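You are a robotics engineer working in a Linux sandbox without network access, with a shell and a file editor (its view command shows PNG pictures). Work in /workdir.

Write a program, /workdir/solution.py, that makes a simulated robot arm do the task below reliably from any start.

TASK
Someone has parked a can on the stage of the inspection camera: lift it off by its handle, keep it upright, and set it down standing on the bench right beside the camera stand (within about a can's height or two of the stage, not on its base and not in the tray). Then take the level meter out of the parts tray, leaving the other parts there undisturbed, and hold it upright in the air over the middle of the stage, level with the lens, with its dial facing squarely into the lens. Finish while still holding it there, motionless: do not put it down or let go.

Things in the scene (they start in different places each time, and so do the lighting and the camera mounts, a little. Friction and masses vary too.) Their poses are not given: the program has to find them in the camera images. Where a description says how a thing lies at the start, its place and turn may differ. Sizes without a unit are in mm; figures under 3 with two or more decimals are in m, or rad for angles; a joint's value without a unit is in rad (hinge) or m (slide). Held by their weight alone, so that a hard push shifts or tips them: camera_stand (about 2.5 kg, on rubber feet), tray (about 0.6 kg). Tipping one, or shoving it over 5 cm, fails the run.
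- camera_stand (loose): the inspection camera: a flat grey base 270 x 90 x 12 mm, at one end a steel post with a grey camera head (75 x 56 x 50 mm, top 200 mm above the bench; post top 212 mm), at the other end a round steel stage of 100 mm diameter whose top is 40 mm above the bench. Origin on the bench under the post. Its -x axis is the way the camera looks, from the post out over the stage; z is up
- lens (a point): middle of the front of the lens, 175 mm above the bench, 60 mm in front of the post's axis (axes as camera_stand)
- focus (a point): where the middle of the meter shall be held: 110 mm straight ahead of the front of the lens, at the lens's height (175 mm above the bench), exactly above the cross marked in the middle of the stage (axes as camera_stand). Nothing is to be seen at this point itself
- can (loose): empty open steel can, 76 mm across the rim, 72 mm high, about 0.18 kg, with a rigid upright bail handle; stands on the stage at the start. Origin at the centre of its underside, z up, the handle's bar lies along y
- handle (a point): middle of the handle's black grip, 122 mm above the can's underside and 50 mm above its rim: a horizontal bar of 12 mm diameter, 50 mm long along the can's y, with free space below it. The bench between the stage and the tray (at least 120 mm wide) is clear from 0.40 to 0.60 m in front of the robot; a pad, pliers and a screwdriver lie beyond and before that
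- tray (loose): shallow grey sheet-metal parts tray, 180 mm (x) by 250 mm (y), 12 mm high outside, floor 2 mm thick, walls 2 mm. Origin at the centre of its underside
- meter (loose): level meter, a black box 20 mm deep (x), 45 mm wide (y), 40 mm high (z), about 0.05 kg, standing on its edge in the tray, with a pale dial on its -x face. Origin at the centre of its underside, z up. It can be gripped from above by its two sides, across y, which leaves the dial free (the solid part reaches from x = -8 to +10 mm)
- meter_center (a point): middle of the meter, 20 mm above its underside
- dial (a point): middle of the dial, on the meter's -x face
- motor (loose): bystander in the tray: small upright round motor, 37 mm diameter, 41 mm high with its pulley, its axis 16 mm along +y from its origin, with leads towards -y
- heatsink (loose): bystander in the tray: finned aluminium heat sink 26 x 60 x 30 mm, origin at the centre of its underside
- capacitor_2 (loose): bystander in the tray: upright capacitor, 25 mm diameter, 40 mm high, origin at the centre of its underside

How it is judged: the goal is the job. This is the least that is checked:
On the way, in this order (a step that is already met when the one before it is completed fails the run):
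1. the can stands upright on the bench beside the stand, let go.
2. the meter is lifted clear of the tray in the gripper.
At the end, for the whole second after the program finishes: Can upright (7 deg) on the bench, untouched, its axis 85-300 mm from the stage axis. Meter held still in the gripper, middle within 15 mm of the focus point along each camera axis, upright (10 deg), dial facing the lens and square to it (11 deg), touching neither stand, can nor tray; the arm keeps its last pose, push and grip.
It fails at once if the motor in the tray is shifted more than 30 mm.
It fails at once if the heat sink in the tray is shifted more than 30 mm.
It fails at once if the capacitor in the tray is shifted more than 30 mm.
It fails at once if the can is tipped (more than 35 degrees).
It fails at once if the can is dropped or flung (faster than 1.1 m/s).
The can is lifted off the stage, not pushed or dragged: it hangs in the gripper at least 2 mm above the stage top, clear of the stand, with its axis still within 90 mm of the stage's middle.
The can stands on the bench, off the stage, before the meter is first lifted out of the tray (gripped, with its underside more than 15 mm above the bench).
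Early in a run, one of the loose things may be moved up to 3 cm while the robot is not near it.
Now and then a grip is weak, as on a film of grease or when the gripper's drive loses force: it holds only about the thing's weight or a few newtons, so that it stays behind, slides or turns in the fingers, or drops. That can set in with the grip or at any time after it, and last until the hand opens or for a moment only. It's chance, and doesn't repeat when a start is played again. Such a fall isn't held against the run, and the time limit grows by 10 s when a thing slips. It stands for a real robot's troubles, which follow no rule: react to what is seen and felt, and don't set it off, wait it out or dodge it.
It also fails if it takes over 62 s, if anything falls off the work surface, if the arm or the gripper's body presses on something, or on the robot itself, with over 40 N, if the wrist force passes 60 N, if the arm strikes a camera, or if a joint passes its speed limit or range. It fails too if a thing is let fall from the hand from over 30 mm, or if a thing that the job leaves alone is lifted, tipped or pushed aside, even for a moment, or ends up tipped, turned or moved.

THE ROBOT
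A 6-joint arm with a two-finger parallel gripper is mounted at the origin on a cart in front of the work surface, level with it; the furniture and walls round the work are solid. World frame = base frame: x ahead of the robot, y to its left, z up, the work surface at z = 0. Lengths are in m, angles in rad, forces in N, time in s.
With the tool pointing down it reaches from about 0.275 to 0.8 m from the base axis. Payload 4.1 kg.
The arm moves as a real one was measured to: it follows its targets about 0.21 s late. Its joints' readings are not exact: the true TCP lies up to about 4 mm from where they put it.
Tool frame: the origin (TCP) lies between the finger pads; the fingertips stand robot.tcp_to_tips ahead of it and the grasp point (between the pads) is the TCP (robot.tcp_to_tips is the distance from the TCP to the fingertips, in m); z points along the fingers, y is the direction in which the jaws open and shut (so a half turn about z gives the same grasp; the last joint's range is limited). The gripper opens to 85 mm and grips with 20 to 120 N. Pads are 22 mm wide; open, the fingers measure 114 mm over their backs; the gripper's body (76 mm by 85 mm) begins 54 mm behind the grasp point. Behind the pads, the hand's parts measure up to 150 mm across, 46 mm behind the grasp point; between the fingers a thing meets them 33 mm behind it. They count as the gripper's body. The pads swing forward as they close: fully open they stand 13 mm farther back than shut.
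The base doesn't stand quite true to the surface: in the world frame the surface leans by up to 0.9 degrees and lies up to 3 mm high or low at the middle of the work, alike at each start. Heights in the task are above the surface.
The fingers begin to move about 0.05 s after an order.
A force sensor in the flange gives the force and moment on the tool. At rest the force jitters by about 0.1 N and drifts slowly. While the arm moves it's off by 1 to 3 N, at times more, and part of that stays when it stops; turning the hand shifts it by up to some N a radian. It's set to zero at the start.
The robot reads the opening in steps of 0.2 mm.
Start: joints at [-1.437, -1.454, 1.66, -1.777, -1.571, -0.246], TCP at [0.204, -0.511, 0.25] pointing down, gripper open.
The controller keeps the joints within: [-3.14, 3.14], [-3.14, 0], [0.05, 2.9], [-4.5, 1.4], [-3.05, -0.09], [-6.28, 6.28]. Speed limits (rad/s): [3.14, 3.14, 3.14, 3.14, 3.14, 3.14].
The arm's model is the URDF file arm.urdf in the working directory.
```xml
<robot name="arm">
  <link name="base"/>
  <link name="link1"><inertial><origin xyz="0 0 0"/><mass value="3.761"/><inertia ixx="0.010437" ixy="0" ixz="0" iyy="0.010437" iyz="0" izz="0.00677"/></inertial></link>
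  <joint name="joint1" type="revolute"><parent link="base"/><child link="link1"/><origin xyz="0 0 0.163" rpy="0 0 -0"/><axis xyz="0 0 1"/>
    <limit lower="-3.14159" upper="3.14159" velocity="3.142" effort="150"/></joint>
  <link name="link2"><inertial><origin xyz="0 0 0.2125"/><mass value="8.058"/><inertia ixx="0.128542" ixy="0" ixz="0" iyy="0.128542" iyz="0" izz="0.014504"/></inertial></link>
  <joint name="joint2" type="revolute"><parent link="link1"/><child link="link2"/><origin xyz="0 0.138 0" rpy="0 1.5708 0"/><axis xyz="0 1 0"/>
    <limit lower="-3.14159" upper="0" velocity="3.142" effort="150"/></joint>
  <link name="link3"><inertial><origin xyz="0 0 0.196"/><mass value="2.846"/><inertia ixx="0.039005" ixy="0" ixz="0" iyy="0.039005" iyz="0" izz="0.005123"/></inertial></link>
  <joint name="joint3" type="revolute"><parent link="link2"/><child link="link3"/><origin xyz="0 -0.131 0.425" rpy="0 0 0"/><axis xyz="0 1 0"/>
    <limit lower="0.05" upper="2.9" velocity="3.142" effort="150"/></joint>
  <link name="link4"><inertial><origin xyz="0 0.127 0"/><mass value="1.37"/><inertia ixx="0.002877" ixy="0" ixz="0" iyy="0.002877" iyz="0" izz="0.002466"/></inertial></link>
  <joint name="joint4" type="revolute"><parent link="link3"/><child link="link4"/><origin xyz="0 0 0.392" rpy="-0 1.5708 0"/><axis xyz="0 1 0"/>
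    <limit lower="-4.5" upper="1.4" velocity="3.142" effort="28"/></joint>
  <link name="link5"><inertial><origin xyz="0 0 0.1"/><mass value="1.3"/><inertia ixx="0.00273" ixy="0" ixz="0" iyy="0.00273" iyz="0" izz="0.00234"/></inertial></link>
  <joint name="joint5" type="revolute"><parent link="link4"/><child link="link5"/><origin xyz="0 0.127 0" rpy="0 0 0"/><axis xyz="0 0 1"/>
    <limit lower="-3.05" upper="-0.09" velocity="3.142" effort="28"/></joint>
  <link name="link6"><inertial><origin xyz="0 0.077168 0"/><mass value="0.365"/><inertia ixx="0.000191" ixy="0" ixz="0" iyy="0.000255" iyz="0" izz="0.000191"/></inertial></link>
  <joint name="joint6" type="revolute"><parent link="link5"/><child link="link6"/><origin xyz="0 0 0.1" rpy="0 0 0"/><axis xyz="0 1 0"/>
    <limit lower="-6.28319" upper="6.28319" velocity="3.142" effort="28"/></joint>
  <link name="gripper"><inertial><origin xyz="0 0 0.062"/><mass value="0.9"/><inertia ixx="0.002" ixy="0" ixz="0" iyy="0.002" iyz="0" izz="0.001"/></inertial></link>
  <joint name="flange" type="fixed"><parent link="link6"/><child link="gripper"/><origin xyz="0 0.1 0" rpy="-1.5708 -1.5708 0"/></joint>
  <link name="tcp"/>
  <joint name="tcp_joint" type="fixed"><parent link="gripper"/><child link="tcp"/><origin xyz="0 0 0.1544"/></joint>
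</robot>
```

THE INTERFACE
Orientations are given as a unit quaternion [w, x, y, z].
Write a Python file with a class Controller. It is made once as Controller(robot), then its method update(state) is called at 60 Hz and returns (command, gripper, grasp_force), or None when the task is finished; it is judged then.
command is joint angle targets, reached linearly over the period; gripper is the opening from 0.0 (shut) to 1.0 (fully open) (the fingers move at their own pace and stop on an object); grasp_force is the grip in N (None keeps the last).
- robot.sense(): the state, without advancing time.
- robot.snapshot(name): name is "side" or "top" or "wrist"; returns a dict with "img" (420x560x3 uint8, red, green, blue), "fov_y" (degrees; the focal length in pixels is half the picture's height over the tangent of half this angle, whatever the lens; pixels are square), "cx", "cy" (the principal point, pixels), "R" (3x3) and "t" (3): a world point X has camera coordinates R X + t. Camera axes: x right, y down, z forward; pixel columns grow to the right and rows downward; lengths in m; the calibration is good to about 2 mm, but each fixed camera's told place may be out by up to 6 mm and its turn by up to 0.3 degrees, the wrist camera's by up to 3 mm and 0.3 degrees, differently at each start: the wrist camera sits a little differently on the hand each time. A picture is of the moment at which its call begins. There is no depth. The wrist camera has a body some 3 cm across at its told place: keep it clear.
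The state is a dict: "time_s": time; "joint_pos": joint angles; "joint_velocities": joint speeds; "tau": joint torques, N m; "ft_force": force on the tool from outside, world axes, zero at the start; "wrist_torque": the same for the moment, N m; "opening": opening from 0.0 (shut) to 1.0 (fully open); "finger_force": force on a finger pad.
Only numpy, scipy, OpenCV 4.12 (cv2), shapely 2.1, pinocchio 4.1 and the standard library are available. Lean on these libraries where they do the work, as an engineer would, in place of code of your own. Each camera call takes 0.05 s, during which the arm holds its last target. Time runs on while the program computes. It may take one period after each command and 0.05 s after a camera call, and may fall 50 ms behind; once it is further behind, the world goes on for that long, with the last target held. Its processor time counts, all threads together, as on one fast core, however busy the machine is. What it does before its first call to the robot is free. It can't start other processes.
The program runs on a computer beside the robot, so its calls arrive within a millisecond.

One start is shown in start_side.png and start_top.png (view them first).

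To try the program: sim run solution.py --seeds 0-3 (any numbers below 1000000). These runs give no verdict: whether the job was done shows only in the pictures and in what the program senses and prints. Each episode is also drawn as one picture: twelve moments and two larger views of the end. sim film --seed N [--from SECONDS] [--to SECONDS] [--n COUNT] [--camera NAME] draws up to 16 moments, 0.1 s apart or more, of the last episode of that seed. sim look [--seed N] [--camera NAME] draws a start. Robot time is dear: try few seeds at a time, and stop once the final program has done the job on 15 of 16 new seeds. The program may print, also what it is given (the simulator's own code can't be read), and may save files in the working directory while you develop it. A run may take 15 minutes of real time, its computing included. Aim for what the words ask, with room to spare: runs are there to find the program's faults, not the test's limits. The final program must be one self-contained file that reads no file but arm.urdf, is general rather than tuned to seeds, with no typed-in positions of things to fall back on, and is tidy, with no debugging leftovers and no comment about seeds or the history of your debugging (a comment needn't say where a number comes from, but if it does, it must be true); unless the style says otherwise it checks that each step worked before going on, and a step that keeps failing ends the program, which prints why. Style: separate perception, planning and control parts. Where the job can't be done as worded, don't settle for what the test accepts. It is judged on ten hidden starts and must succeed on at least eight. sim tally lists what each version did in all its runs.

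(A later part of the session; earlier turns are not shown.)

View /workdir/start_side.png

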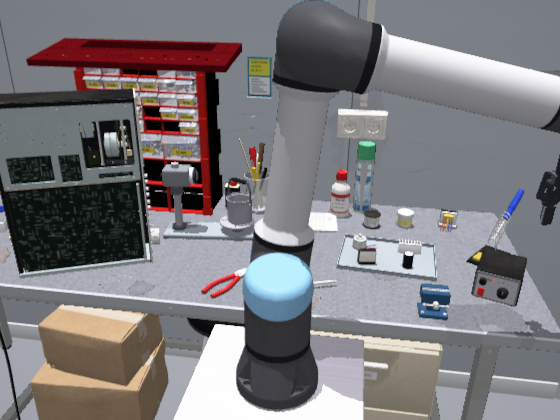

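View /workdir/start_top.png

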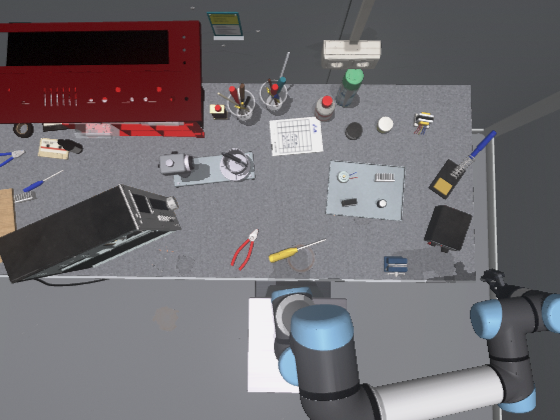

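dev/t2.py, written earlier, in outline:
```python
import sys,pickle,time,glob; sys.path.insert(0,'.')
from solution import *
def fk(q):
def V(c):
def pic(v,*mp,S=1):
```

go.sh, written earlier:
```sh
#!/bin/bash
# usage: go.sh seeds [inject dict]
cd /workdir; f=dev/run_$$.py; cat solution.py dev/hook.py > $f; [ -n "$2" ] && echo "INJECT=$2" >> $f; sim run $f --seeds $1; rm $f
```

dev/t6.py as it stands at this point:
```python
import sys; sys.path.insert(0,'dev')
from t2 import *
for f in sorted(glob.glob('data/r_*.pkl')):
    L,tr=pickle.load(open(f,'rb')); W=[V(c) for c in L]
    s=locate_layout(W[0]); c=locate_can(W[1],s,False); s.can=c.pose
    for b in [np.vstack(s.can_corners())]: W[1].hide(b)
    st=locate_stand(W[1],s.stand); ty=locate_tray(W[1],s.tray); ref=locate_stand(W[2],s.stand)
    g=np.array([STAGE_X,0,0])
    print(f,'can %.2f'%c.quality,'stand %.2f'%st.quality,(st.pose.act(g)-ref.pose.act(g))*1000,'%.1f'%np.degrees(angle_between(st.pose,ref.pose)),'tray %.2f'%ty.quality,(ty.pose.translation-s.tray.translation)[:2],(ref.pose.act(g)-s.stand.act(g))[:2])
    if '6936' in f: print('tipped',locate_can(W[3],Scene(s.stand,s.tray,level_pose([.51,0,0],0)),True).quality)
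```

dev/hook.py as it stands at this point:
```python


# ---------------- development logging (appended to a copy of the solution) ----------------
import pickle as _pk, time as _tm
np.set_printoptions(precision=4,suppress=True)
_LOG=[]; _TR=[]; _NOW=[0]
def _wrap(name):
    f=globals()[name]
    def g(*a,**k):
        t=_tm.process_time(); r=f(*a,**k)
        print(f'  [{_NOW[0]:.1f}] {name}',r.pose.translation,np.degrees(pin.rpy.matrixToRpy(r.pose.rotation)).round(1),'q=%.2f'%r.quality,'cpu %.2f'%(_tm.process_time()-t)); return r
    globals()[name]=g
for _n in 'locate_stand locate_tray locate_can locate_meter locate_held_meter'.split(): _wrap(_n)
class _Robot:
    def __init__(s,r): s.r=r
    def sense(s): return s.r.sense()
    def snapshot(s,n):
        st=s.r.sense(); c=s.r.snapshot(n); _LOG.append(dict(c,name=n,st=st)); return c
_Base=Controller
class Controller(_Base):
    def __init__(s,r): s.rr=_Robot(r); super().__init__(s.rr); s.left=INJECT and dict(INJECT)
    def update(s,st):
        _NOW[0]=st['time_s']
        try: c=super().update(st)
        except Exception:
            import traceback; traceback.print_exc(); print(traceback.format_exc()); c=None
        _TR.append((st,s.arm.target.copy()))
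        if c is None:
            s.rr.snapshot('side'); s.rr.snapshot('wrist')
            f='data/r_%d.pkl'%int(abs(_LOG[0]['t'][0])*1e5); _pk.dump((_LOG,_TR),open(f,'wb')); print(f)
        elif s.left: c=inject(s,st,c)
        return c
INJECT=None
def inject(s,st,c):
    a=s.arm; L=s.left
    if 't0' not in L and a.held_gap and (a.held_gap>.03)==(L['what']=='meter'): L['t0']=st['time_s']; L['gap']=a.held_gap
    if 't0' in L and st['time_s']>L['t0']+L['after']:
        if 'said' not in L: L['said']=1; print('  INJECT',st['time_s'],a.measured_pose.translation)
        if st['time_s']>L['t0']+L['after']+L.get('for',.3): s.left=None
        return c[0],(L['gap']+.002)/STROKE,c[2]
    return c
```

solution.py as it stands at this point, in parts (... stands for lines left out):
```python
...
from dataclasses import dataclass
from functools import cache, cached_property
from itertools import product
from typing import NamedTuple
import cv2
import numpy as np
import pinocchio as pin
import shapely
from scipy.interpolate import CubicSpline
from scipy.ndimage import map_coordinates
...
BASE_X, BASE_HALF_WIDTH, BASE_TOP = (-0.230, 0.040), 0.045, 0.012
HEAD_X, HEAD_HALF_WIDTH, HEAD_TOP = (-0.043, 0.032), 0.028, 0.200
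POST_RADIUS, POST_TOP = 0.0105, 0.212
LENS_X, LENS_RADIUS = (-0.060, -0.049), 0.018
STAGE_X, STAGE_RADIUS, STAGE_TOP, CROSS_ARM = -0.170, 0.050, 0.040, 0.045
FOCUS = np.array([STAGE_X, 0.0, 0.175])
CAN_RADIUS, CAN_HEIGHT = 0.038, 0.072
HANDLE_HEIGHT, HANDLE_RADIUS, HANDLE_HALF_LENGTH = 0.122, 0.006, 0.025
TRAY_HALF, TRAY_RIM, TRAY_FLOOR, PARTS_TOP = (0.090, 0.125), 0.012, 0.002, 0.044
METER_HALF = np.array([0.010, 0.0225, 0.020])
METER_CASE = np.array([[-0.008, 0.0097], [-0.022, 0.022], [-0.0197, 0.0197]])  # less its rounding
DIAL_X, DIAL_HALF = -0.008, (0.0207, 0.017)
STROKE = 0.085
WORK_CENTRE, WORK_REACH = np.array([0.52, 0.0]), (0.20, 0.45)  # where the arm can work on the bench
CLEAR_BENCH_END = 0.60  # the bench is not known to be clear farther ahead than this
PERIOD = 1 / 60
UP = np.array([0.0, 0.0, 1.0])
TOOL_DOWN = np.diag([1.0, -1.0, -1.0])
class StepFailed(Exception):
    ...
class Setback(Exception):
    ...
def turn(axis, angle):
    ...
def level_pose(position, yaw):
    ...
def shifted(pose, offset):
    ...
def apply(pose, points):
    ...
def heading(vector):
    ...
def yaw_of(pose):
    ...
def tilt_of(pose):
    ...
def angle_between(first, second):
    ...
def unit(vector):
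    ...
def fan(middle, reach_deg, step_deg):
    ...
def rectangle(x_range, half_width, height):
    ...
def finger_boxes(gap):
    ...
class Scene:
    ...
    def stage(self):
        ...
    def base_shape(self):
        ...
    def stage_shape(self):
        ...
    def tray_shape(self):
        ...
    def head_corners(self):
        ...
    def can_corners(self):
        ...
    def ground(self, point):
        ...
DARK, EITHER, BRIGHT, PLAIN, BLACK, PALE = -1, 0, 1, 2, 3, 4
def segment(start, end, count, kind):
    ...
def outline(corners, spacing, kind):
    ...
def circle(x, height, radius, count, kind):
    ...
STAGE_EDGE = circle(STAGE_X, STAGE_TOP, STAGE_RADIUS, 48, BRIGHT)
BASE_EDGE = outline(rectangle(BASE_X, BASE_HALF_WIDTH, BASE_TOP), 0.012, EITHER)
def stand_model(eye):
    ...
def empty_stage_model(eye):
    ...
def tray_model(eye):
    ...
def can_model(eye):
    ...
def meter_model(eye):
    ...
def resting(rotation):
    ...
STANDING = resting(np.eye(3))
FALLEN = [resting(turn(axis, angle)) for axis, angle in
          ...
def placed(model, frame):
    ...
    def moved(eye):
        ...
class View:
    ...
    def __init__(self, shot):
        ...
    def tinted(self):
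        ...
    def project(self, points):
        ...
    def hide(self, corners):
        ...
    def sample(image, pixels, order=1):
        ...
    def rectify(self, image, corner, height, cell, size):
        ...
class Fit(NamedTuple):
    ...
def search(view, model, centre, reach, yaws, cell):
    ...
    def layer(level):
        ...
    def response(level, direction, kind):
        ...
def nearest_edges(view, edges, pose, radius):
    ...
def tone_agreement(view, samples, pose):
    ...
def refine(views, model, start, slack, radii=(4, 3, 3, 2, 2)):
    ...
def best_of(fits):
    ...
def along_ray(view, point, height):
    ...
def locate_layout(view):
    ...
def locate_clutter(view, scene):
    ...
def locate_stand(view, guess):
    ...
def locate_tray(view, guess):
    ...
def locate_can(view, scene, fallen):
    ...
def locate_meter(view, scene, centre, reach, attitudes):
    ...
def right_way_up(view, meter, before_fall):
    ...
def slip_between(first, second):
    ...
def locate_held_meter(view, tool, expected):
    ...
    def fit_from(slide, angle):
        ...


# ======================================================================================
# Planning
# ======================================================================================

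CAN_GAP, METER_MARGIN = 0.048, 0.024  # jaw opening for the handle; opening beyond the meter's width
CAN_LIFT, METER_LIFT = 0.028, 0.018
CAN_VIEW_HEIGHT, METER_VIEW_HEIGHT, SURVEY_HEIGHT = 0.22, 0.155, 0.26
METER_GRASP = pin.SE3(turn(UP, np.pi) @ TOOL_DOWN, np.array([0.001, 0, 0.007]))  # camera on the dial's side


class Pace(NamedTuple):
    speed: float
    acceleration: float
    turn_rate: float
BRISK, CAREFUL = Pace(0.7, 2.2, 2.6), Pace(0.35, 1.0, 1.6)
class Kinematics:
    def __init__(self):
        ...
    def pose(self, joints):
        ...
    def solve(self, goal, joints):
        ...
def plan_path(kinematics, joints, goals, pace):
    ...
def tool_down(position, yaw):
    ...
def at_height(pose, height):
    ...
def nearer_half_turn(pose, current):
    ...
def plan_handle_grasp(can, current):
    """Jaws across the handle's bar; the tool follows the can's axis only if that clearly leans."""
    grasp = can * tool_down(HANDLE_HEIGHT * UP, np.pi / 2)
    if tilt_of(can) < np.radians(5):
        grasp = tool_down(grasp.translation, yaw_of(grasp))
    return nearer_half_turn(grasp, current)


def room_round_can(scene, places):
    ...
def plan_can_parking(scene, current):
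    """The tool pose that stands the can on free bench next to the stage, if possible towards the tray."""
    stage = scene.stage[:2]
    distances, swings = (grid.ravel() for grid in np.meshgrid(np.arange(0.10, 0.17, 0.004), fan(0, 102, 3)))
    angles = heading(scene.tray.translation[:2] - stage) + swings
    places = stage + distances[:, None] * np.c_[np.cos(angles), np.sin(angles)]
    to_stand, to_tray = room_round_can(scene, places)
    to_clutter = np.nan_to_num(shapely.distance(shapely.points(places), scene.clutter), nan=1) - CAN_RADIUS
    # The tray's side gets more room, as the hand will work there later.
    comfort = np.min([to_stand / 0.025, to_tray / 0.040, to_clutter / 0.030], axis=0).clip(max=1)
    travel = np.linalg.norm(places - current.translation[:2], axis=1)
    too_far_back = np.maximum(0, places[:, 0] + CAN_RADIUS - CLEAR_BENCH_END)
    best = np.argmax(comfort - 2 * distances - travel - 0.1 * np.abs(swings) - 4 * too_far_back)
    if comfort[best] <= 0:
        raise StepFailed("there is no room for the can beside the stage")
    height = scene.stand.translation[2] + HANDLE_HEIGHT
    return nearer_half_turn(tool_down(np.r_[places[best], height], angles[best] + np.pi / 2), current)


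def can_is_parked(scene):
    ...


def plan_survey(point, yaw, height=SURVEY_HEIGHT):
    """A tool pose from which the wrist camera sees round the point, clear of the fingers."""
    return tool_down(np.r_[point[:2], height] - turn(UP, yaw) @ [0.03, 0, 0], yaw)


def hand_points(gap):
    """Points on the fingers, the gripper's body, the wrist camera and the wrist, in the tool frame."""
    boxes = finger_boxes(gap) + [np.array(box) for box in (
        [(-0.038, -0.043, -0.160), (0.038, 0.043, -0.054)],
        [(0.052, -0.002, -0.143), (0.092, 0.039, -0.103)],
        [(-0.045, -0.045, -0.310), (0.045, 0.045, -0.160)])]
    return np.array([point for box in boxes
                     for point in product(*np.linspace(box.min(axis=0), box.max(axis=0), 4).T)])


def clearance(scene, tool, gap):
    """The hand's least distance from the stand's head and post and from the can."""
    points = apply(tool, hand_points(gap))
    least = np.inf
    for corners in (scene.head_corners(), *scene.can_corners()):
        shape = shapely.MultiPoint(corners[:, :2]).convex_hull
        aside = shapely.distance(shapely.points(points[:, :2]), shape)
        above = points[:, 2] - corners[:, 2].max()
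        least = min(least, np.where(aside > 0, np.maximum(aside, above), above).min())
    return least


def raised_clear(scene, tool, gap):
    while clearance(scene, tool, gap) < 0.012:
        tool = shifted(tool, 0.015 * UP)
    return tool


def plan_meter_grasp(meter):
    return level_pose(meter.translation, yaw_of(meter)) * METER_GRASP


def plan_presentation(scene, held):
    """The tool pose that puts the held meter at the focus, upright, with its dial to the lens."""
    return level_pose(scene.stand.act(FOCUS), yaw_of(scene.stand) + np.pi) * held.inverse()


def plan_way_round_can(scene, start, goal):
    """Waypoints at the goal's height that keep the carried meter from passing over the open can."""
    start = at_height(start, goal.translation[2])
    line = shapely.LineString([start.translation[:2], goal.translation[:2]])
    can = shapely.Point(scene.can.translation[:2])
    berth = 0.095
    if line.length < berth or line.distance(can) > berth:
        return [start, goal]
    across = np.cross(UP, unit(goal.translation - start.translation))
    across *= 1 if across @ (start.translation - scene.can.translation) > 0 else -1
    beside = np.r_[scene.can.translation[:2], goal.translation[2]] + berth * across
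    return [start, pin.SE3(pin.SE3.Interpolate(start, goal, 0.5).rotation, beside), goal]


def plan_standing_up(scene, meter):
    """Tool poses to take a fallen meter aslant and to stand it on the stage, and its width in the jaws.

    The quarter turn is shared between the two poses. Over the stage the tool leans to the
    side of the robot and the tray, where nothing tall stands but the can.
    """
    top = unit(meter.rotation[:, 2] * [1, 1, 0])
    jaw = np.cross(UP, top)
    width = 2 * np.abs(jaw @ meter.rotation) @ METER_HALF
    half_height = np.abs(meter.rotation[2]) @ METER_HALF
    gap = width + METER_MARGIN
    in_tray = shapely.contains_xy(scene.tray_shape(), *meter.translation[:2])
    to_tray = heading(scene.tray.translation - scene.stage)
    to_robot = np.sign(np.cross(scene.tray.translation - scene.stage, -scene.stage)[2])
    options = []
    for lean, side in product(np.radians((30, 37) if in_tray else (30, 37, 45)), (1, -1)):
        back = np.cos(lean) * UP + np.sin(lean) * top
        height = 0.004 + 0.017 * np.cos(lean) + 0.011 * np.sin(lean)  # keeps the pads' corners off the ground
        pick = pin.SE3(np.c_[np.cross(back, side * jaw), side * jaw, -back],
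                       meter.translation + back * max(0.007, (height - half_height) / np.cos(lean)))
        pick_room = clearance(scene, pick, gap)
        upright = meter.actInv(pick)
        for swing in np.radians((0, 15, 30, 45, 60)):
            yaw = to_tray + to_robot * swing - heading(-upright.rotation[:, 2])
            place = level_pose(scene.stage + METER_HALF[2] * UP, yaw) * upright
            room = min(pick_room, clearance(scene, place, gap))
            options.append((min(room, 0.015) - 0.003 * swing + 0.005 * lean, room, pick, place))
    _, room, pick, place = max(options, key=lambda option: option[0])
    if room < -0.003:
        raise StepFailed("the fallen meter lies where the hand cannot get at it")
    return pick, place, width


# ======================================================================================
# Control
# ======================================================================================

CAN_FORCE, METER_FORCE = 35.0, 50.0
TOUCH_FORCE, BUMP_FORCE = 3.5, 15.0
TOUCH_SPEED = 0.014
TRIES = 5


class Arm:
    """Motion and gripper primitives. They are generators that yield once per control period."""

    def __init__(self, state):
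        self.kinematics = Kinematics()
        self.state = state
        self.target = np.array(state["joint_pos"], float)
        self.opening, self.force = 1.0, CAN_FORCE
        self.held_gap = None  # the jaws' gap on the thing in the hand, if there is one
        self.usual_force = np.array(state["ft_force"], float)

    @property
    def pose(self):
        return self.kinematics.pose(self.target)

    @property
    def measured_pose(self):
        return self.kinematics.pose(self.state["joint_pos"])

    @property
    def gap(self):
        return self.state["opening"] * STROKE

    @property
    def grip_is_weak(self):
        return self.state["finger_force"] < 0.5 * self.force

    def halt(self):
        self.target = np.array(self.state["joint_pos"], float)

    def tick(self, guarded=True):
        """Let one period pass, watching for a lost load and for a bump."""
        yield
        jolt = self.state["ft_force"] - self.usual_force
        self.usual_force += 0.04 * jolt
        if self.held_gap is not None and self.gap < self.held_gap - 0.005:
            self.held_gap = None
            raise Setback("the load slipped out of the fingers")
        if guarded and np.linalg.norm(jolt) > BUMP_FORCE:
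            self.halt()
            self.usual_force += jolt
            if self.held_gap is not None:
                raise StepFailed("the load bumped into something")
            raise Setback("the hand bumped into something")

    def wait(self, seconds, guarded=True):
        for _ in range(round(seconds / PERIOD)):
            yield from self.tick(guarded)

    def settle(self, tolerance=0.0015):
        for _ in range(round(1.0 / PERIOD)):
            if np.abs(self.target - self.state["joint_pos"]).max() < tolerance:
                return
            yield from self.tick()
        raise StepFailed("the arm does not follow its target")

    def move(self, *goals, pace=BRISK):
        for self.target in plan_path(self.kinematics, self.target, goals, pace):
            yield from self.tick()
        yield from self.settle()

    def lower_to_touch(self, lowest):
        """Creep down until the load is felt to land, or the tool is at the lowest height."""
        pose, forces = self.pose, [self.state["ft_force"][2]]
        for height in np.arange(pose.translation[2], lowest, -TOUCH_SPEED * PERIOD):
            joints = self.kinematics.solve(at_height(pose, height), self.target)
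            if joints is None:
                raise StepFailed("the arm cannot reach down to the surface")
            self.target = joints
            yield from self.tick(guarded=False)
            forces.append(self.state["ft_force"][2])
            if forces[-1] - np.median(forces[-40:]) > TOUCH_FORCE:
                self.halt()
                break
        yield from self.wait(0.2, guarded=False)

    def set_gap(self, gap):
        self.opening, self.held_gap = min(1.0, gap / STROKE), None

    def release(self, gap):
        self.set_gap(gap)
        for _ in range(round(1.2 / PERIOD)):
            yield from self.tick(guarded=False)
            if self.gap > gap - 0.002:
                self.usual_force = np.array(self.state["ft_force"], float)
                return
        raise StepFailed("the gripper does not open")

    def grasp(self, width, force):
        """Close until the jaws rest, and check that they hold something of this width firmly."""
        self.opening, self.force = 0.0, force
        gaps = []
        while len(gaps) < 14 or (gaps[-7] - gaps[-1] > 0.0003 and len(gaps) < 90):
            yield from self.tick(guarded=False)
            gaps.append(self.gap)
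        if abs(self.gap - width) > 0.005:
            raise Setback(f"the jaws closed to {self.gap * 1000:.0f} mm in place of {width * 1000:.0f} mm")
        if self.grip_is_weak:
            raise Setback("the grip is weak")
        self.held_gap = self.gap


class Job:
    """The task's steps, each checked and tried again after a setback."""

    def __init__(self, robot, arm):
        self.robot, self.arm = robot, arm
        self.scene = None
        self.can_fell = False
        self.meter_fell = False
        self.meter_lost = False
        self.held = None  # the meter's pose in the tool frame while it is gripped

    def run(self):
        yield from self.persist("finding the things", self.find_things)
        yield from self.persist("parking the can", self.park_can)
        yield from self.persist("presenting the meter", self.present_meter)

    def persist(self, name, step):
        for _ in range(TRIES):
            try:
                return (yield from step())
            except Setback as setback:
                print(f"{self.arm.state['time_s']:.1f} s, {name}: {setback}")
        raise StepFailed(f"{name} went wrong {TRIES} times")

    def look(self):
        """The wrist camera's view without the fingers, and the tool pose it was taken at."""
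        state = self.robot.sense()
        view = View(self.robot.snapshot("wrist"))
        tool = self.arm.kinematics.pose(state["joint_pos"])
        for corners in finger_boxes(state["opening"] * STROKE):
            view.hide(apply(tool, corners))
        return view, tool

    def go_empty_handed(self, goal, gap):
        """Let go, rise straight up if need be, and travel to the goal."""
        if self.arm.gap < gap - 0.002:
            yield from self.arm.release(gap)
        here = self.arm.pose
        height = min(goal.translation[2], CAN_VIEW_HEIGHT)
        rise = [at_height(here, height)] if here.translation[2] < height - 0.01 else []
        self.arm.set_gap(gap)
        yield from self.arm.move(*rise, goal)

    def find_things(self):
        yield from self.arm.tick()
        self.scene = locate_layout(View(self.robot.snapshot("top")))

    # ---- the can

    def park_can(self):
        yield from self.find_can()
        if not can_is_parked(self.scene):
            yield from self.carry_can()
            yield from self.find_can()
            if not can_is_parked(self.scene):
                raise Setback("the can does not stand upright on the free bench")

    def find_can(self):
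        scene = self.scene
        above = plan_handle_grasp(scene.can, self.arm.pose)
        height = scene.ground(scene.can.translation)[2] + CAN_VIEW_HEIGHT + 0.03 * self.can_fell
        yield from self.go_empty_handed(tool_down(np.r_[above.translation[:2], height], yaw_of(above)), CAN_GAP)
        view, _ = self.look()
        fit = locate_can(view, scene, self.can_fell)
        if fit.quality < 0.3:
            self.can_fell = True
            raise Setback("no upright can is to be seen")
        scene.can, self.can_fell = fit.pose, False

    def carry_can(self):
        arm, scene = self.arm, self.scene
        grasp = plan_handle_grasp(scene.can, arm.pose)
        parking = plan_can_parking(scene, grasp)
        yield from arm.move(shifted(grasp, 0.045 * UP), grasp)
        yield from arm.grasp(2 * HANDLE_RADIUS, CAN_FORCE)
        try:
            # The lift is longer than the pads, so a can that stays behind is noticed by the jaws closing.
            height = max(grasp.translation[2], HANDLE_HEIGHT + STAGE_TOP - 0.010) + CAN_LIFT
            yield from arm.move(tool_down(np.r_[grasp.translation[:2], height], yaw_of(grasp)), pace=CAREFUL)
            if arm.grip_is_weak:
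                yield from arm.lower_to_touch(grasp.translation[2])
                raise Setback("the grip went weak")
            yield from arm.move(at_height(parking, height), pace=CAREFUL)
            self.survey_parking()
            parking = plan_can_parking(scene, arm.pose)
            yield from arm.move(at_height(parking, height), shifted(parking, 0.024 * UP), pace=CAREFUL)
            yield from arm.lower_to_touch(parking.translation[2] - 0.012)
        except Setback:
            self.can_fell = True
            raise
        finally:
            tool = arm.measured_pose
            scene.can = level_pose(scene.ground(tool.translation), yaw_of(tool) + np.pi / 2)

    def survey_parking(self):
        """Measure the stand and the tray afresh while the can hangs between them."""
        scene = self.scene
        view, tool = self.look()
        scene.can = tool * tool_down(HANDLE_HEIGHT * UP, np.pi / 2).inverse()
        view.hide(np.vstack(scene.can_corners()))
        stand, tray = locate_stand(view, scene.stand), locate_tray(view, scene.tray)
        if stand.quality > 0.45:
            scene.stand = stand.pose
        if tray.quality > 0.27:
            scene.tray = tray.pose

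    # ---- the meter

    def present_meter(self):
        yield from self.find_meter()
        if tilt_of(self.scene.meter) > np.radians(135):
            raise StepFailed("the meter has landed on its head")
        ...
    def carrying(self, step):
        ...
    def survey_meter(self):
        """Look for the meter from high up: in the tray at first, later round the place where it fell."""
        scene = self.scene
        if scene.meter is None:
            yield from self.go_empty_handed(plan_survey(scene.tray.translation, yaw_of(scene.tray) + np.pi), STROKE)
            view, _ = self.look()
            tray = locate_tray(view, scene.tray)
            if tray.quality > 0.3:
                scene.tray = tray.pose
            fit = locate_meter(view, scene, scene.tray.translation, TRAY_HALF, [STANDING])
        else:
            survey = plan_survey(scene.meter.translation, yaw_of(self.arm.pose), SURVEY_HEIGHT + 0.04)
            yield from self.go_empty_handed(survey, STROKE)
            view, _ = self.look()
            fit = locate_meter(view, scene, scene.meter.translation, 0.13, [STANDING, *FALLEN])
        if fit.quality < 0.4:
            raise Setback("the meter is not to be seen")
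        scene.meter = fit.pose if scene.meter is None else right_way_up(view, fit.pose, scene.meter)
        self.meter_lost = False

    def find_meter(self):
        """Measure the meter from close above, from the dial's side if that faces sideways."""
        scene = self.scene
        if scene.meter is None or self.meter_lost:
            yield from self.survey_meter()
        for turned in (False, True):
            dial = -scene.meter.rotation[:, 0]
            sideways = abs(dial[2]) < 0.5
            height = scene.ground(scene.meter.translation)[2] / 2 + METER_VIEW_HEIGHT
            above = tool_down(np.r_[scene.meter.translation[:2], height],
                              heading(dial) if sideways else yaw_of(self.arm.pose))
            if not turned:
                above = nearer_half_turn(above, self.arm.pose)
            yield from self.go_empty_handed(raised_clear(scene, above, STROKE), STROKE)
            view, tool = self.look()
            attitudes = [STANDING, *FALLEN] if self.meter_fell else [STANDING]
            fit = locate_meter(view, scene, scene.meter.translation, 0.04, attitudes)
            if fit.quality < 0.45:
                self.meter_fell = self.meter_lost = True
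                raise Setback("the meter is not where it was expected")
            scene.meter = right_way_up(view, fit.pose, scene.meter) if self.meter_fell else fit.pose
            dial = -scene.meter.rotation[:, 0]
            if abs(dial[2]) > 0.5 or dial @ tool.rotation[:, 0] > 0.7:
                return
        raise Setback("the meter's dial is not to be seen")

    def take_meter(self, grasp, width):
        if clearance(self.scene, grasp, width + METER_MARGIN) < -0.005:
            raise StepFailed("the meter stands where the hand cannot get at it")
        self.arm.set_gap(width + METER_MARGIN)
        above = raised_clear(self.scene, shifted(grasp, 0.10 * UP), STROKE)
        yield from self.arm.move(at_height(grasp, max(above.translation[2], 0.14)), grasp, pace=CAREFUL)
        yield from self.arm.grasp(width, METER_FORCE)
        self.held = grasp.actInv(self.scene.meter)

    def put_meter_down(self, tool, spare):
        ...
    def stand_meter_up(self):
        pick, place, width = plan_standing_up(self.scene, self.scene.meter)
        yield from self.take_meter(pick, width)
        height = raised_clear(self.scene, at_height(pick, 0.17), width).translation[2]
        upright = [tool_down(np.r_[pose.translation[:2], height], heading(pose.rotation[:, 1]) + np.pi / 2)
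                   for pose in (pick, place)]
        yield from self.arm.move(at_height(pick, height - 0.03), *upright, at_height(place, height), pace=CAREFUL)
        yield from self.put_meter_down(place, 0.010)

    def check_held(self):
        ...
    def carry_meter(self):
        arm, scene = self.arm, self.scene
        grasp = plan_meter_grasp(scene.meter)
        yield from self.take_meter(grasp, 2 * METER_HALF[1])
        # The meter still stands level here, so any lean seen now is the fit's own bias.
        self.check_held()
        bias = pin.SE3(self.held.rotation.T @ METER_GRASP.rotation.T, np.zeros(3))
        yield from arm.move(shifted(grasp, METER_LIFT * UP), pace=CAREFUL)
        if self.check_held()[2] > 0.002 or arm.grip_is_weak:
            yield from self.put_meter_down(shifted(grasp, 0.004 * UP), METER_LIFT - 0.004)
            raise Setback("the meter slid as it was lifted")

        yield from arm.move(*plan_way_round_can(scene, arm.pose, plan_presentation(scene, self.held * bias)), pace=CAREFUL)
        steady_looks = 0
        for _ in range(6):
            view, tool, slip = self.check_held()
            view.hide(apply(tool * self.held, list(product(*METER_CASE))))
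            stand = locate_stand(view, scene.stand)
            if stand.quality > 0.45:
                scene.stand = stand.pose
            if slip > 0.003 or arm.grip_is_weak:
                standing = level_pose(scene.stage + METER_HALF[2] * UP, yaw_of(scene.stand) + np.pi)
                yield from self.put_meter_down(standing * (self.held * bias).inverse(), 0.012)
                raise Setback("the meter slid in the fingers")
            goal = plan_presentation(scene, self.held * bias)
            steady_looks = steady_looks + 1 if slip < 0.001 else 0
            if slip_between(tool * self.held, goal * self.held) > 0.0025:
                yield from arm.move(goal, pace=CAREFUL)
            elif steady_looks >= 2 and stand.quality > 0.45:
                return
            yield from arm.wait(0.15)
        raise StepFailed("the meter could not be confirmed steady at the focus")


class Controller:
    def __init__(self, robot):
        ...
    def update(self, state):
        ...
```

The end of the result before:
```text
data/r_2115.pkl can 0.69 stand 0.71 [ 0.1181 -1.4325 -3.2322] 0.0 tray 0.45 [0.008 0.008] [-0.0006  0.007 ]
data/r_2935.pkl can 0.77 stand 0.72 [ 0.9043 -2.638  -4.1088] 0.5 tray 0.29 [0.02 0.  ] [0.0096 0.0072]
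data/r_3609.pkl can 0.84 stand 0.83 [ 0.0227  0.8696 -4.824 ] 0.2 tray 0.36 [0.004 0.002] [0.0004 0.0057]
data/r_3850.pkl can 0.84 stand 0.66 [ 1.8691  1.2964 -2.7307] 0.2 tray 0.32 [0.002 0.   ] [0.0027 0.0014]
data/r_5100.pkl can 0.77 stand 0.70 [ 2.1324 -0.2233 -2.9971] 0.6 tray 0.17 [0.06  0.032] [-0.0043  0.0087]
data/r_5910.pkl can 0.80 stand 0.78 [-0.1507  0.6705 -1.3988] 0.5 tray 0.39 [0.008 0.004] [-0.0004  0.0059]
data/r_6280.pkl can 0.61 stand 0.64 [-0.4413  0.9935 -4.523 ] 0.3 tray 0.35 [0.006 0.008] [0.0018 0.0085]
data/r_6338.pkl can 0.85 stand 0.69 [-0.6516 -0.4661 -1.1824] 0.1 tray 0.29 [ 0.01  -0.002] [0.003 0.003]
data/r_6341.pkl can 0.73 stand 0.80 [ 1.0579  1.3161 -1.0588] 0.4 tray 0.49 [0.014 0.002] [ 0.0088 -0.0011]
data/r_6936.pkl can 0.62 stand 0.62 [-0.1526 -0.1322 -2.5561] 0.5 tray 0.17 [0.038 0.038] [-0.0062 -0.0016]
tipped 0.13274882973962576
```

```bash
cd /workdir; python3 - <<'E'
s=open('solution.py').read()
def rep(a,b):
    global s
    assert s.count(a)==1,(s.count(a),a); s=s.replace(a,b)
def between(a,b,new):
    global s
    i=s.index(a); j=s.index(b,i); s=s[:i]+new+s[j:]
between("def hand_points","def plan_meter_grasp",'''@cache
def hand_points(gap):
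    """Points on the fingers, the gripper's body, the wrist camera and the wrist, in the tool frame."""
    boxes = finger_boxes(gap) + [np.array(box) for box in (
        [(-0.038, -0.043, -0.160), (0.038, 0.043, -0.054)],
        [(0.052, -0.002, -0.143), (0.092, 0.039, -0.103)],
        [(-0.045, -0.045, -0.310), (0.045, 0.045, -0.160)])]
    points = []
    for box in boxes:
        ranges = zip(box.min(axis=0), box.max(axis=0))
        points += product(*(np.linspace(low, high, int((high - low) / 0.016) + 2) for low, high in ranges))
    return np.array(points)


def clearance(scene, tool, gap):
    """The hand's least distance from the stand, the can and the tray's other parts, up to 2 cm."""
    points = apply(tool, hand_points(round(gap, 3)))
    other_parts = scene.tray_shape().buffer(-0.025) - shapely.Point(tool.translation[:2]).buffer(0.08)
    prisms = [(shapely.MultiPoint(corners[:, :2]).convex_hull, corners[:, 2].max())
              for corners in (scene.head_corners(), *scene.can_corners())]
    prisms += [(scene.stage_shape(), STAGE_TOP), (scene.base_shape(), BASE_TOP), (other_parts, PARTS_TOP)]
    least = 0.02
    for shape, top in prisms:
        low = points[points[:, 2] < top + least]
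        aside, above = shapely.distance(shapely.points(low[:, :2]), shape), low[:, 2] - top
        least = np.where(aside > 0, np.maximum(aside, above), above).min(initial=least)
    return least


def raised_clear(scene, tool, gap):
    while clearance(scene, tool, gap) < 0.012:
        tool = shifted(tool, 0.015 * UP)
    return tool


def room_for_wrist(tool):
    """How far the wrist behind a leaning tool stays from folding into the arm's own base."""
    return np.linalg.norm(tool.act(-0.254 * UP)[:2]) - 0.28


def straightened(tool, height):
    """The tool pointing straight down at this height, with its jaws still along the same line."""
    return tool_down(np.r_[tool.translation[:2], height], heading(tool.rotation[:, 1]) + np.pi / 2)


''')
between("        pick_room = clearance","    if room < -0.003",'''        pick_room = min(clearance(scene, pick, gap), room_for_wrist(pick))
        upright = meter.actInv(pick)
        for swing, inward in product(np.radians((0, 20, 40, 60)), (0, 0.02)):
            direction = to_tray + to_robot * swing
            spot = scene.stage + METER_HALF[2] * UP - turn(UP, direction) @ [inward, 0, 0]
            place = level_pose(spot, direction - heading(-upright.rotation[:, 2])) * upright
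            place_room = min(clearance(scene, place, METER_GAP), room_for_wrist(place) - 0.04)
            room = min(pick_room, place_room)
            merit = 3 * room + pick_room + place_room - 0.003 * swing - 0.1 * inward
            options.append((merit, room, pick, place))
    _, room, pick, place = max(options, key=lambda option: option[0])
''')
rep("CAN_LIFT, METER_LIFT =","METER_GAP = 2 * METER_HALF[1] + METER_MARGIN\nCAN_LIFT, METER_LIFT =")
rep("- 2 * distances - travel -","- distances - 2.5 * travel -")
rep('''        if self.arm.gap < gap - 0.002:
            yield from self.arm.release(gap)
''','''        if self.arm.opening == 0:
            yield from self.arm.release(gap)
''')
between("        view, _ = self.look()\n        fit = locate_can","    # ---- the meter",'''        view, _ = self.look()
        fit = locate_can(view, scene, self.can_fell)
        if fit.quality < 0.35:
            self.can_fell = True
            raise Setback("no upright can is to be seen")
        scene.can, self.can_fell = fit.pose, False
        self.update_surroundings(view)

    def update_surroundings(self, view):
        """Measure the stand and the tray afresh, as far as they show round the can."""
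        scene = self.scene
        view.hide(np.vstack(scene.can_corners()))
        stand, tray = locate_stand(view, scene.stand), locate_tray(view, scene.tray)
        if stand.quality > 0.45:
            scene.stand = stand.pose
        if tray.quality > 0.3:
            scene.tray = tray.pose

    def carry_can(self):
        arm, scene = self.arm, self.scene
        grasp = plan_handle_grasp(scene.can, arm.pose)
        parking = plan_can_parking(scene, grasp)
        yield from arm.move(shifted(grasp, 0.045 * UP), grasp)
        yield from arm.grasp(2 * HANDLE_RADIUS, CAN_FORCE)
        try:
            # The lift is longer than the pads, so a can that stays behind shows by the jaws closing.
            height = max(grasp.translation[2], HANDLE_HEIGHT + STAGE_TOP - 0.005) + CAN_LIFT
            yield from arm.move(straightened(grasp, height), pace=CAREFUL)
            if arm.grip_is_weak:
                yield from arm.lower_to_touch(grasp.translation[2])
                raise Setback("the grip went weak")
            yield from arm.move(at_height(parking, height), shifted(parking, CAN_HOVER * UP), pace=CAREFUL)

            view, tool = self.look()
            scene.can = tool * HANDLE_GRASP.inverse()
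            self.update_surroundings(view)
            if min(room_round_can(scene, tool.translation[:2])) < 0.015:
                parking = plan_can_parking(scene, arm.pose)
                far = np.linalg.norm((parking.translation - tool.translation)[:2]) > 0.03
                over = [at_height(pose, height) for pose in (arm.pose, parking)] if far else []
                yield from arm.move(*over, shifted(parking, CAN_HOVER * UP), pace=CAREFUL)
            yield from arm.lower_to_touch(scene.stand.translation[2] + HANDLE_HEIGHT - 0.012)
        except Setback:
            self.can_fell = True
            raise
        finally:
            tool = arm.measured_pose
            scene.can = level_pose(scene.ground(tool.translation), yaw_of(tool) + np.pi / 2)

''')
rep("CAN_LIFT, METER_LIFT = 0.028, 0.018","CAN_LIFT, CAN_HOVER, METER_LIFT = 0.028, 0.024, 0.018")
rep("METER_GRASP = pin","HANDLE_GRASP = pin.SE3(turn(UP, np.pi / 2) @ TOOL_DOWN, HANDLE_HEIGHT * UP)\nMETER_GRASP = pin")
rep("can * tool_down(HANDLE_HEIGHT * UP, np.pi / 2)","can * HANDLE_GRASP")
rep("tool_down(np.r_[above.translation[:2], height], yaw_of(above)), CAN_GAP","straightened(above, height), CAN_GAP")
rep("+ np.pi), STROKE)","+ np.pi), METER_GAP)"); rep("(survey, STROKE)","(survey, METER_GAP)"); rep("raised_clear(scene, above, STROKE), STROKE","raised_clear(scene, above, METER_GAP), METER_GAP")
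rep('''        if fit.quality < 0.4:
            raise''','''        if fit.quality < 0.5:
            scene.meter = scene.tray if scene.meter is None else scene.meter
            self.meter_fell = self.meter_lost = True
            raise''')
rep('''        above = raised_clear(self.scene, shifted(grasp, 0.10 * UP), STROKE)
        yield from self.arm.move(at_height(grasp, max(above.translation[2], 0.14)), grasp, pace=CAREFUL)
''','''        above = raised_clear(self.scene, at_height(grasp, self.arm.pose.translation[2]), METER_GAP)
        if angle_between(above, self.arm.pose) > 0.3:
            yield from self.arm.move(straightened(above, above.translation[2]), above)
        yield from self.arm.move(above, grasp, pace=CAREFUL)
''')
rep('''        upright = [tool_down(np.r_[pose.translation[:2], height], heading(pose.rotation[:, 1]) + np.pi / 2)
                   for pose in (pick, place)]
        yield from self.arm.move(at_height(pick, height - 0.03), *upright, at_height(place, height), pace=CAREFUL)
''','''        yield from self.arm.move(at_height(pick, height), straightened(pick, height), straightened(place, height),
                                 at_height(place, height), pace=CAREFUL)
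''')
open('solution.py','w').write(s)
E
cat > dev/t7.py <<'E'
import sys; sys.path.insert(0,'dev')
from t2 import *
def red(view,meter):
    choices = [meter, meter * pin.SE3(turn((1, 0, 0), np.pi), np.zeros(3))]
    redness = cv2.blur(view.colour[..., 0].astype(np.float32) - view.colour[..., 1], (3, 3))
    patch = list(product([DIAL_X], np.linspace(-0.017, -0.008, 12), np.linspace(-0.008, 0.012, 20)))
    return np.round([np.percentile(view.sample(redness, view.project(apply(pose, patch))), 95) for pose in choices],1), round(unit(meter.actInv(view.eye))[0],2)
for f in sorted(glob.glob('data/r_*.pkl')):
    if '6936' in f: continue
    L,tr=pickle.load(open(f,'rb')); W=[V(c) for c in L]
    s=locate_layout(W[0]); s.can=level_pose(W[3].tool.translation*[1,1,0],0)
    a=locate_meter(W[4],s,s.tray.translation,TRAY_HALF,[STANDING])
    al=[locate_meter(W[5],s,a.pose.translation,.04,[A]) for A in [STANDING,*FALLEN]]
    W[4].hide(apply(a.pose,np.array(list(product(*METER_CASE)))*1.5))
    o=locate_meter(W[4],s,s.tray.translation,.13,[STANDING,*FALLEN])
    print(f,'%.2f other %.2f'%(a.quality,o.quality),np.round([x.quality for x in al],2),red(W[5],al[0].pose))
E
python3 dev/t7.py
```

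```text
data/r_2115.pkl 0.75 other 0.40 [0.71 0.43 0.35 0.5 ] (array([4.8, 3.5], dtype=float32), np.float64(-0.26))
data/r_2935.pkl 0.81 other 0.51 [0.8  0.55 0.4  0.56] (array([2.8, 1.4], dtype=float32), np.float64(-0.27))
data/r_3609.pkl 0.96 other 0.39 [0.81 0.37 0.35 0.59] (array([ 0.9, -0.4], dtype=float32), np.float64(-0.26))
data/r_3850.pkl 0.95 other 0.41 [0.77 0.6  0.45 0.61] (array([1.4, 1.2], dtype=float32), np.float64(-0.26))
data/r_5100.pkl 0.89 other 0.45 [0.71 0.41 0.33 0.55] (array([2.9, 0.7], dtype=float32), np.float64(-0.26))
data/r_5910.pkl 0.81 other 0.40 [0.76 0.5  0.46 0.57] (array([5.2, 3.6], dtype=float32), np.float64(-0.26))
data/r_6280.pkl 0.92 other 0.37 [0.71 0.35 0.46 0.52] (array([ 2.2, -0.1], dtype=float32), np.float64(-0.26))
data/r_6338.pkl 0.81 other 0.41 [0.8  0.48 0.5  0.65] (array([2.5, 1.5], dtype=float32), np.float64(-0.27))
data/r_6341.pkl 0.93 other 0.38 [0.76 0.36 0.41 0.59] (array([ 1. , -0.3], dtype=float32), np.float64(-0.25))
```

```bash
cd /workdir; python3 - <<'E'
s=open('solution.py').read()
a='''        self.check_held()
        bias'''
assert a in s
s=s.replace('''        # The meter still stands level here, so any lean seen now is the fit's own bias.
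'''+a,'''        view, tool, _ = self.check_held()
        if self.meter_fell and tilt_of(right_way_up(view, tool * self.held, scene.meter)) > np.pi / 2:
            raise StepFailed("the fallen meter stands on its head")
        # The meter still stands level here, so any lean seen now is the fit's own bias.
        bias''')
open('solution.py','w').write(s)
E
sed -i "s/(L\['gap'\]+.002)/(L['gap']+L.get('by',.002))/" dev/hook.py
(dev/go.sh 7 "dict(what='meter',after=2.6)" > o1 &  dev/go.sh 10 "{'what':'meter','after':2.2,'for':.03,'by':.001}" >o2 & dev/go.sh 9 "{'what':'can','after':0,'for':.9}" > o3 & dev/go.sh 12 "dict(what='meter',after=3.3)" >o4; wait); cat o1 o2 o3 o4 | grep -v -E "locate_(tray|stand)"
```

```text
seed 7: ran (26.6 s, 1.1 s of it while the program computed)
  peaks (forces smoothed over 0.04 s; joint_speed as a share of its limit): {'wrist_N': 9.65, 'joint_speed': 0.76}
  printed:
      [3.2] locate_can [0.4678 0.0746 0.0406] [  0.7  -0.1 -50.6] q=0.85 cpu 0.07
      [10.6] locate_can [ 0.5642 -0.0266  0.0002] [  1.    0.1 -50.4] q=0.88 cpu 0.06
      [12.0] locate_meter [ 0.3932 -0.2868  0.0218] [  0.    0.  175.1] q=0.95 cpu 0.08
      [13.2] locate_meter [ 0.3893 -0.2866  0.0218] [ 0. -0. -5.] q=0.76 cpu 0.08
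      [15.0] locate_held_meter [ 0.0012 -0.0006  0.009 ] [-180.     2.  -179.9] q=0.82 cpu 0.08
      [15.7] locate_held_meter [ 0.0014 -0.0009  0.0086] [ 180.     2.1 -179.9] q=0.90 cpu 0.01
      INJECT 17.5917 [ 0.3903 -0.2867  0.0302]
    18.1 s, presenting the meter: the meter slid as it was lifted
      [19.2] locate_meter [ 0.3887 -0.2879  0.0216] [ 0.  -0.1 -5.5] q=0.77 cpu 0.32
      [21.2] locate_held_meter [ 0.0002 -0.0005  0.0105] [-180.     1.6 -179.8] q=0.81 cpu 0.10
      [22.0] locate_held_meter [ 0.0003 -0.0006  0.0103] [-180.     1.7 -179.7] q=0.86 cpu 0.00
      [24.9] locate_held_meter [ 0.0004 -0.0006  0.01  ] [ 180.     1.9 -179.6] q=0.80 cpu 0.01
      [25.1] locate_held_meter [ 0.0004 -0.0008  0.0098] [ 179.9    2.  -179.5] q=0.84 cpu 0.00
    Done after 25.1 s: the meter is held at the focus.
    data/r_3850.pkl
seed 7 drawn, picture: /workdir/pics/film_18_7.png
1 run
seed 10: ran (27.9 s, 0.98 s of it while the program computed)
  peaks (forces smoothed over 0.04 s; joint_speed as a share of its limit): {'wrist_N': 17.01, 'joint_speed': 0.77}
  printed:
      [3.0] locate_can [0.4918 0.0772 0.0399] [  0.9  -0.2 -51.2] q=0.71 cpu 0.06
      [10.8] locate_can [ 0.3773  0.068  -0.0006] [ 0.6 -0.8  6. ] q=0.83 cpu 0.06
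      [12.7] locate_meter [ 0.5266 -0.1115  0.022 ] [-0.  -0.  12.9] q=0.79 cpu 0.09
      [13.8] locate_meter [ 0.527  -0.1098  0.022 ] [ 0.  -0.1 12.8] q=0.80 cpu 0.08
      [15.7] locate_held_meter [-0.0003 -0.0013  0.0102] [ 179.9    2.  -180. ] q=0.86 cpu 0.09
      [16.4] locate_held_meter [ 0.     -0.0017  0.0097] [179.9   2.1 180. ] q=0.81 cpu 0.00
      INJECT 17.8667 [ 0.5279 -0.1095  0.0358]
    18.6 s, presenting the meter: the meter slid as it was lifted
      [19.7] locate_meter [ 0.5278 -0.1125  0.0222] [ 0.  -0.  12.9] q=0.79 cpu 0.30
      [21.7] locate_held_meter [-0.0001 -0.0016  0.0101] [ 180.     2.1 -179.9] q=0.82 cpu 0.10
      [22.5] locate_held_meter [-0.0001 -0.0016  0.01  ] [ 179.9    2.1 -179.9] q=0.78 cpu 0.01
      [25.7] locate_held_meter [-0.0002 -0.0015  0.0099] [ 179.8    2.1 -179.9] q=0.84 cpu 0.00
      [26.4] locate_held_meter [-0.     -0.0016  0.0095] [ 179.8    2.2 -179.9] q=0.77 cpu 0.01
    Done after 26.4 s: the meter is held at the focus.
    data/r_4932.pkl
seed 10 drawn, picture: /workdir/pics/film_21_10.png
1 run
seed 9: ran (25.15 s, 1.17 s of it while the program computed)
  peaks (forces smoothed over 0.04 s; joint_speed as a share of its limit): {'wrist_N': 34.95, 'joint_speed': 0.75}
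  printed:
      [3.0] locate_can [0.4941 0.14   0.0405] [  0.5  -0.2 -26.4] q=0.65 cpu 0.07
      INJECT 4.7167 [0.4933 0.1392 0.1626]
    5.8 s, parking the can: the load slipped out of the fingers
    6.3 s, parking the can: the hand bumped into something
      [7.4] locate_can [0.495  0.1411 0.0406] [  0.9  -0.2 -19.9] q=0.59 cpu 0.19
      [15.5] locate_can [0.5126 0.0152 0.0002] [  0.7   0.3 -85.7] q=0.63 cpu 0.06
      [16.9] locate_meter [ 0.5808 -0.2119  0.0218] [-0.  -0.1 -2. ] q=0.67 cpu 0.08
      [18.1] locate_meter [ 0.5803 -0.2116  0.0222] [ 0.  -0.1 -1.3] q=0.69 cpu 0.08
      [19.8] locate_held_meter [0.0012 0.0009 0.0064] [-180.     2.2 -179.9] q=0.88 cpu 0.00
      [20.5] locate_held_meter [0.0014 0.0009 0.006 ] [-180.     2.3 -179.8] q=0.90 cpu 0.01
      [23.5] locate_held_meter [0.001  0.0009 0.0065] [ 180.     2.5 -179.8] q=0.88 cpu 0.01
      [23.7] locate_held_meter [0.0009 0.0009 0.0066] [ 180.     2.5 -179.8] q=0.85 cpu 0.01
    Done after 23.7 s: the meter is held at the focus.
    data/r_6936.pkl
seed 9 drawn, picture: /workdir/pics/film_20_9.png
1 run
seed 12: ran (34.19 s, 3.11 s of it while the program computed)
  peaks (forces smoothed over 0.04 s; joint_speed as a share of its limit): {'wrist_N': 11.65, 'joint_speed': 0.77}
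  printed:
      [3.2] locate_can [0.5011 0.0645 0.0407] [  0.6   0.5 -65.5] q=0.86 cpu 0.06
      [11.3] locate_can [0.3947 0.0004 0.001 ] [-0.3 -0.6 28.2] q=0.82 cpu 0.06
      [12.9] locate_meter [ 0.4515 -0.2684  0.0214] [ -0.   -0.1 -16.9] q=0.93 cpu 0.08
      [14.1] locate_meter [ 0.4507 -0.2678  0.0217] [  0.   -0.1 -18.3] q=0.81 cpu 0.08
      [15.9] locate_held_meter [0.0013 0.0001 0.0079] [-180.     1.9 -179.8] q=0.86 cpu 0.00
      [16.6] locate_held_meter [0.0015 0.     0.0074] [-180.     2.1 -179.6] q=0.84 cpu 0.01
      INJECT 19.1833 [0.495  0.0522 0.1854]
      [19.5] locate_held_meter [0.     0.0019 0.0094] [-180.     6.2 -179.6] q=0.15 cpu 0.09
    19.7 s, presenting the meter: the load slipped out of the fingers
      [21.2] locate_meter [0.4782 0.0342 0.0501] [ 0.7 90.   7.3] q=0.69 cpu 0.65
      [22.8] locate_meter [0.4782 0.0348 0.0501] [-93.4  89.9 -86.2] q=0.62 cpu 0.60
    27.5 s, presenting the meter: the jaws closed to 0 mm in place of 45 mm
      [29.6] locate_meter [0.4425 0.0331 0.0203] [ -0.   -0.1 116.7] q=0.90 cpu 0.59
      [32.1] locate_meter [0.4346 0.0559 0.0095] [  55.1  -90.  -108.1] q=0.73 cpu 0.65
    Giving up after 32.1 s: the fallen meter lies where the hand cannot get at it.
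    data/r_3950.pkl
seed 12 drawn, picture: /workdir/pics/film_19_12.png
1 run
```

```bash
cd /workdir; sim film --seed 12 --from 24.5 --to 28.5 --n 12 --camera wrist; python3 - <<'E'
import sys; sys.path.insert(0,'dev')
from t2 import *
for f in ('r_3850','r_4932'):
    L,tr=pickle.load(open(f'data/{f}.pkl','rb'))
    print([(round(s['time_s'],2),round(s['opening']*85,1),round(float(s['finger_force']),1)) for s,q in tr[::6] if 14.5<s['time_s']<18])
L,tr=pickle.load(open('data/r_3950.pkl','rb'))
cv2.imwrite('m.png',np.vstack([np.hstack([L[i]['img'][...,::-1] for i in r]) for r in ((-7,-6,-5),(-4,-3,-1))]))
E
```

View /workdir/m.png

View /workdir/pics/part_0_12.png

```text
picture: /workdir/pics/part_1_12.png
[(14.57, 69.0, 0.0), (14.68, 69.0, 0.0), (14.78, 58.5, 0.0), (14.88, 44.2, 48.6), (14.97, 44.0, 51.5), (15.12, 44.3, 38.6), (15.22, 44.8, 5.3), (15.32, 44.8, 4.9), (15.43, 44.8, 4.9), (15.53, 44.8, 4.9), (15.62, 44.8, 4.9), (15.72, 44.8, 4.9), (15.88, 44.8, 4.9), (15.97, 44.8, 4.9), (16.07, 44.8, 4.9), (16.18, 44.8, 4.9), (16.27, 44.8, 4.9), (16.38, 44.8, 4.9), (16.48, 44.8, 4.9), (16.57, 44.8, 4.9), (16.68, 44.8, 4.9), (16.77, 44.8, 4.9), (16.88, 44.8, 4.9), (16.98, 44.8, 4.9), (17.07, 44.8, 4.9), (17.18, 44.8, 4.9), (17.27, 44.8, 4.9), (17.38, 44.8, 4.9), (17.48, 44.8, 4.9), (17.57, 44.8, 4.9), (17.68, 45.8, 0.0), (17.77, 46.0, 0.0), (17.88, 46.0, 0.0), (17.98, 47.5, 0.0)]
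[(14.53, 69.0, 0.0), (14.63, 69.0, 0.0), (14.73, 69.0, 0.0), (14.83, 69.0, 0.0), (14.93, 69.0, 0.0), (15.03, 69.0, 0.0), (15.13, 69.0, 0.0), (15.23, 69.0, 0.0), (15.33, 69.0, 0.0), (15.43, 60.9, 0.0), (15.53, 46.1, 0.2), (15.63, 44.0, 52.0), (15.78, 44.0, 52.0), (15.88, 44.0, 51.7), (15.98, 44.0, 51.7), (16.08, 44.0, 51.7), (16.18, 44.0, 51.6), (16.28, 44.6, 11.9), (16.38, 44.6, 5.8), (16.53, 44.8, 5.7), (16.63, 44.8, 5.7), (16.73, 44.8, 5.7), (16.83, 44.8, 5.7), (16.93, 44.8, 5.7), (17.03, 44.8, 5.7), (17.13, 44.8, 5.7), (17.23, 44.8, 5.7), (17.33, 44.8, 5.7), (17.43, 44.8, 5.7), (17.53, 44.8, 5.7), (17.63, 44.8, 5.7), (17.73, 44.8, 5.7), (17.83, 44.8, 5.7), (17.93, 44.0, 58.3)]
```

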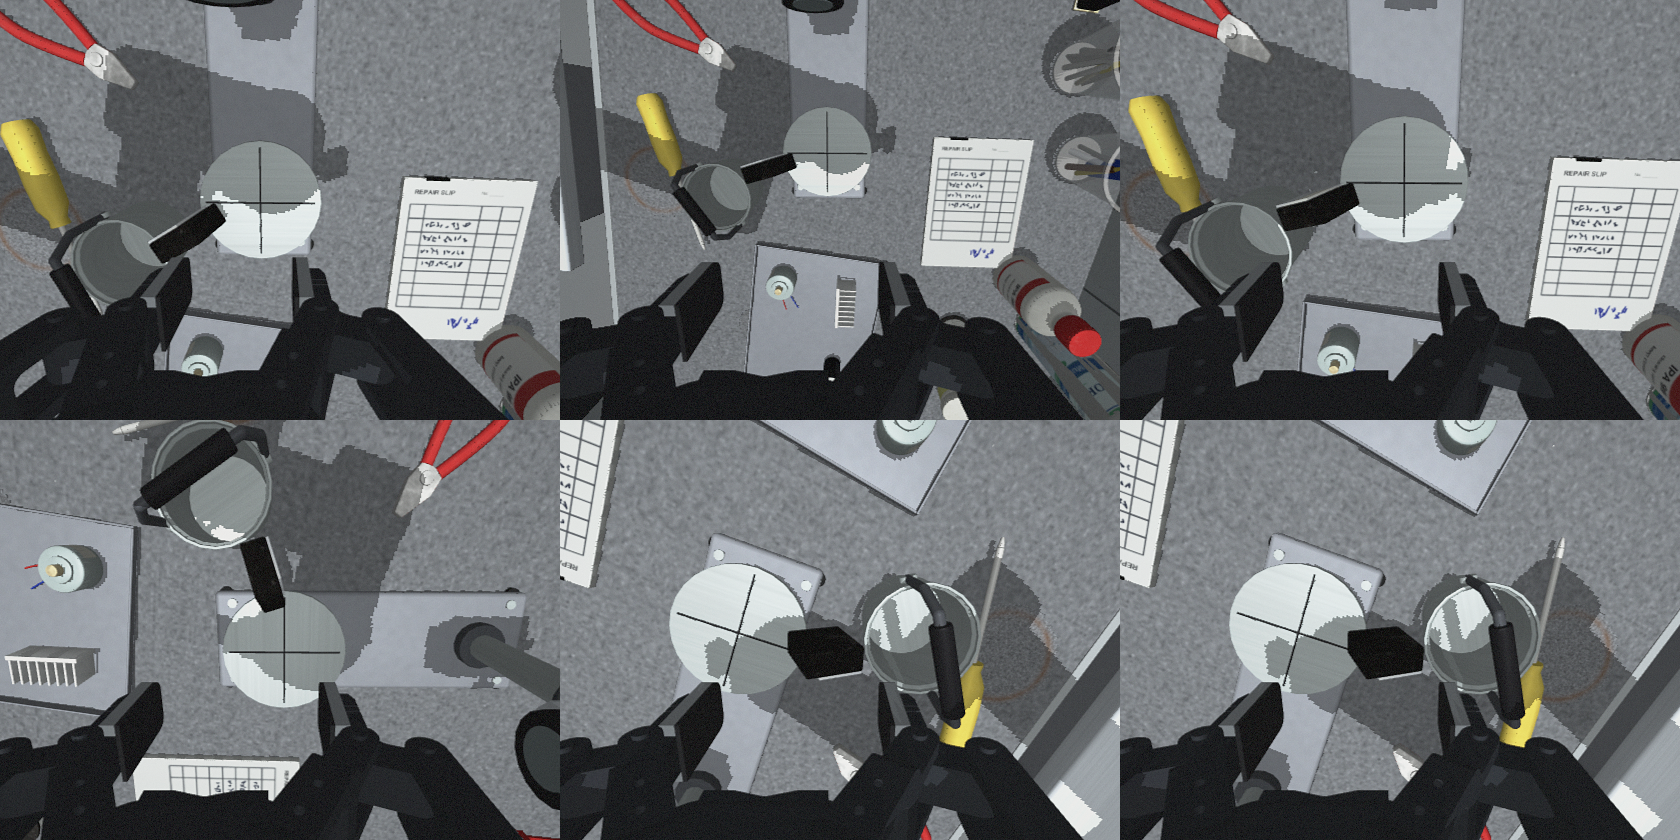

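```text
The path /workdir/pics/part_0_12.png does not exist. Please provide a valid path.
```

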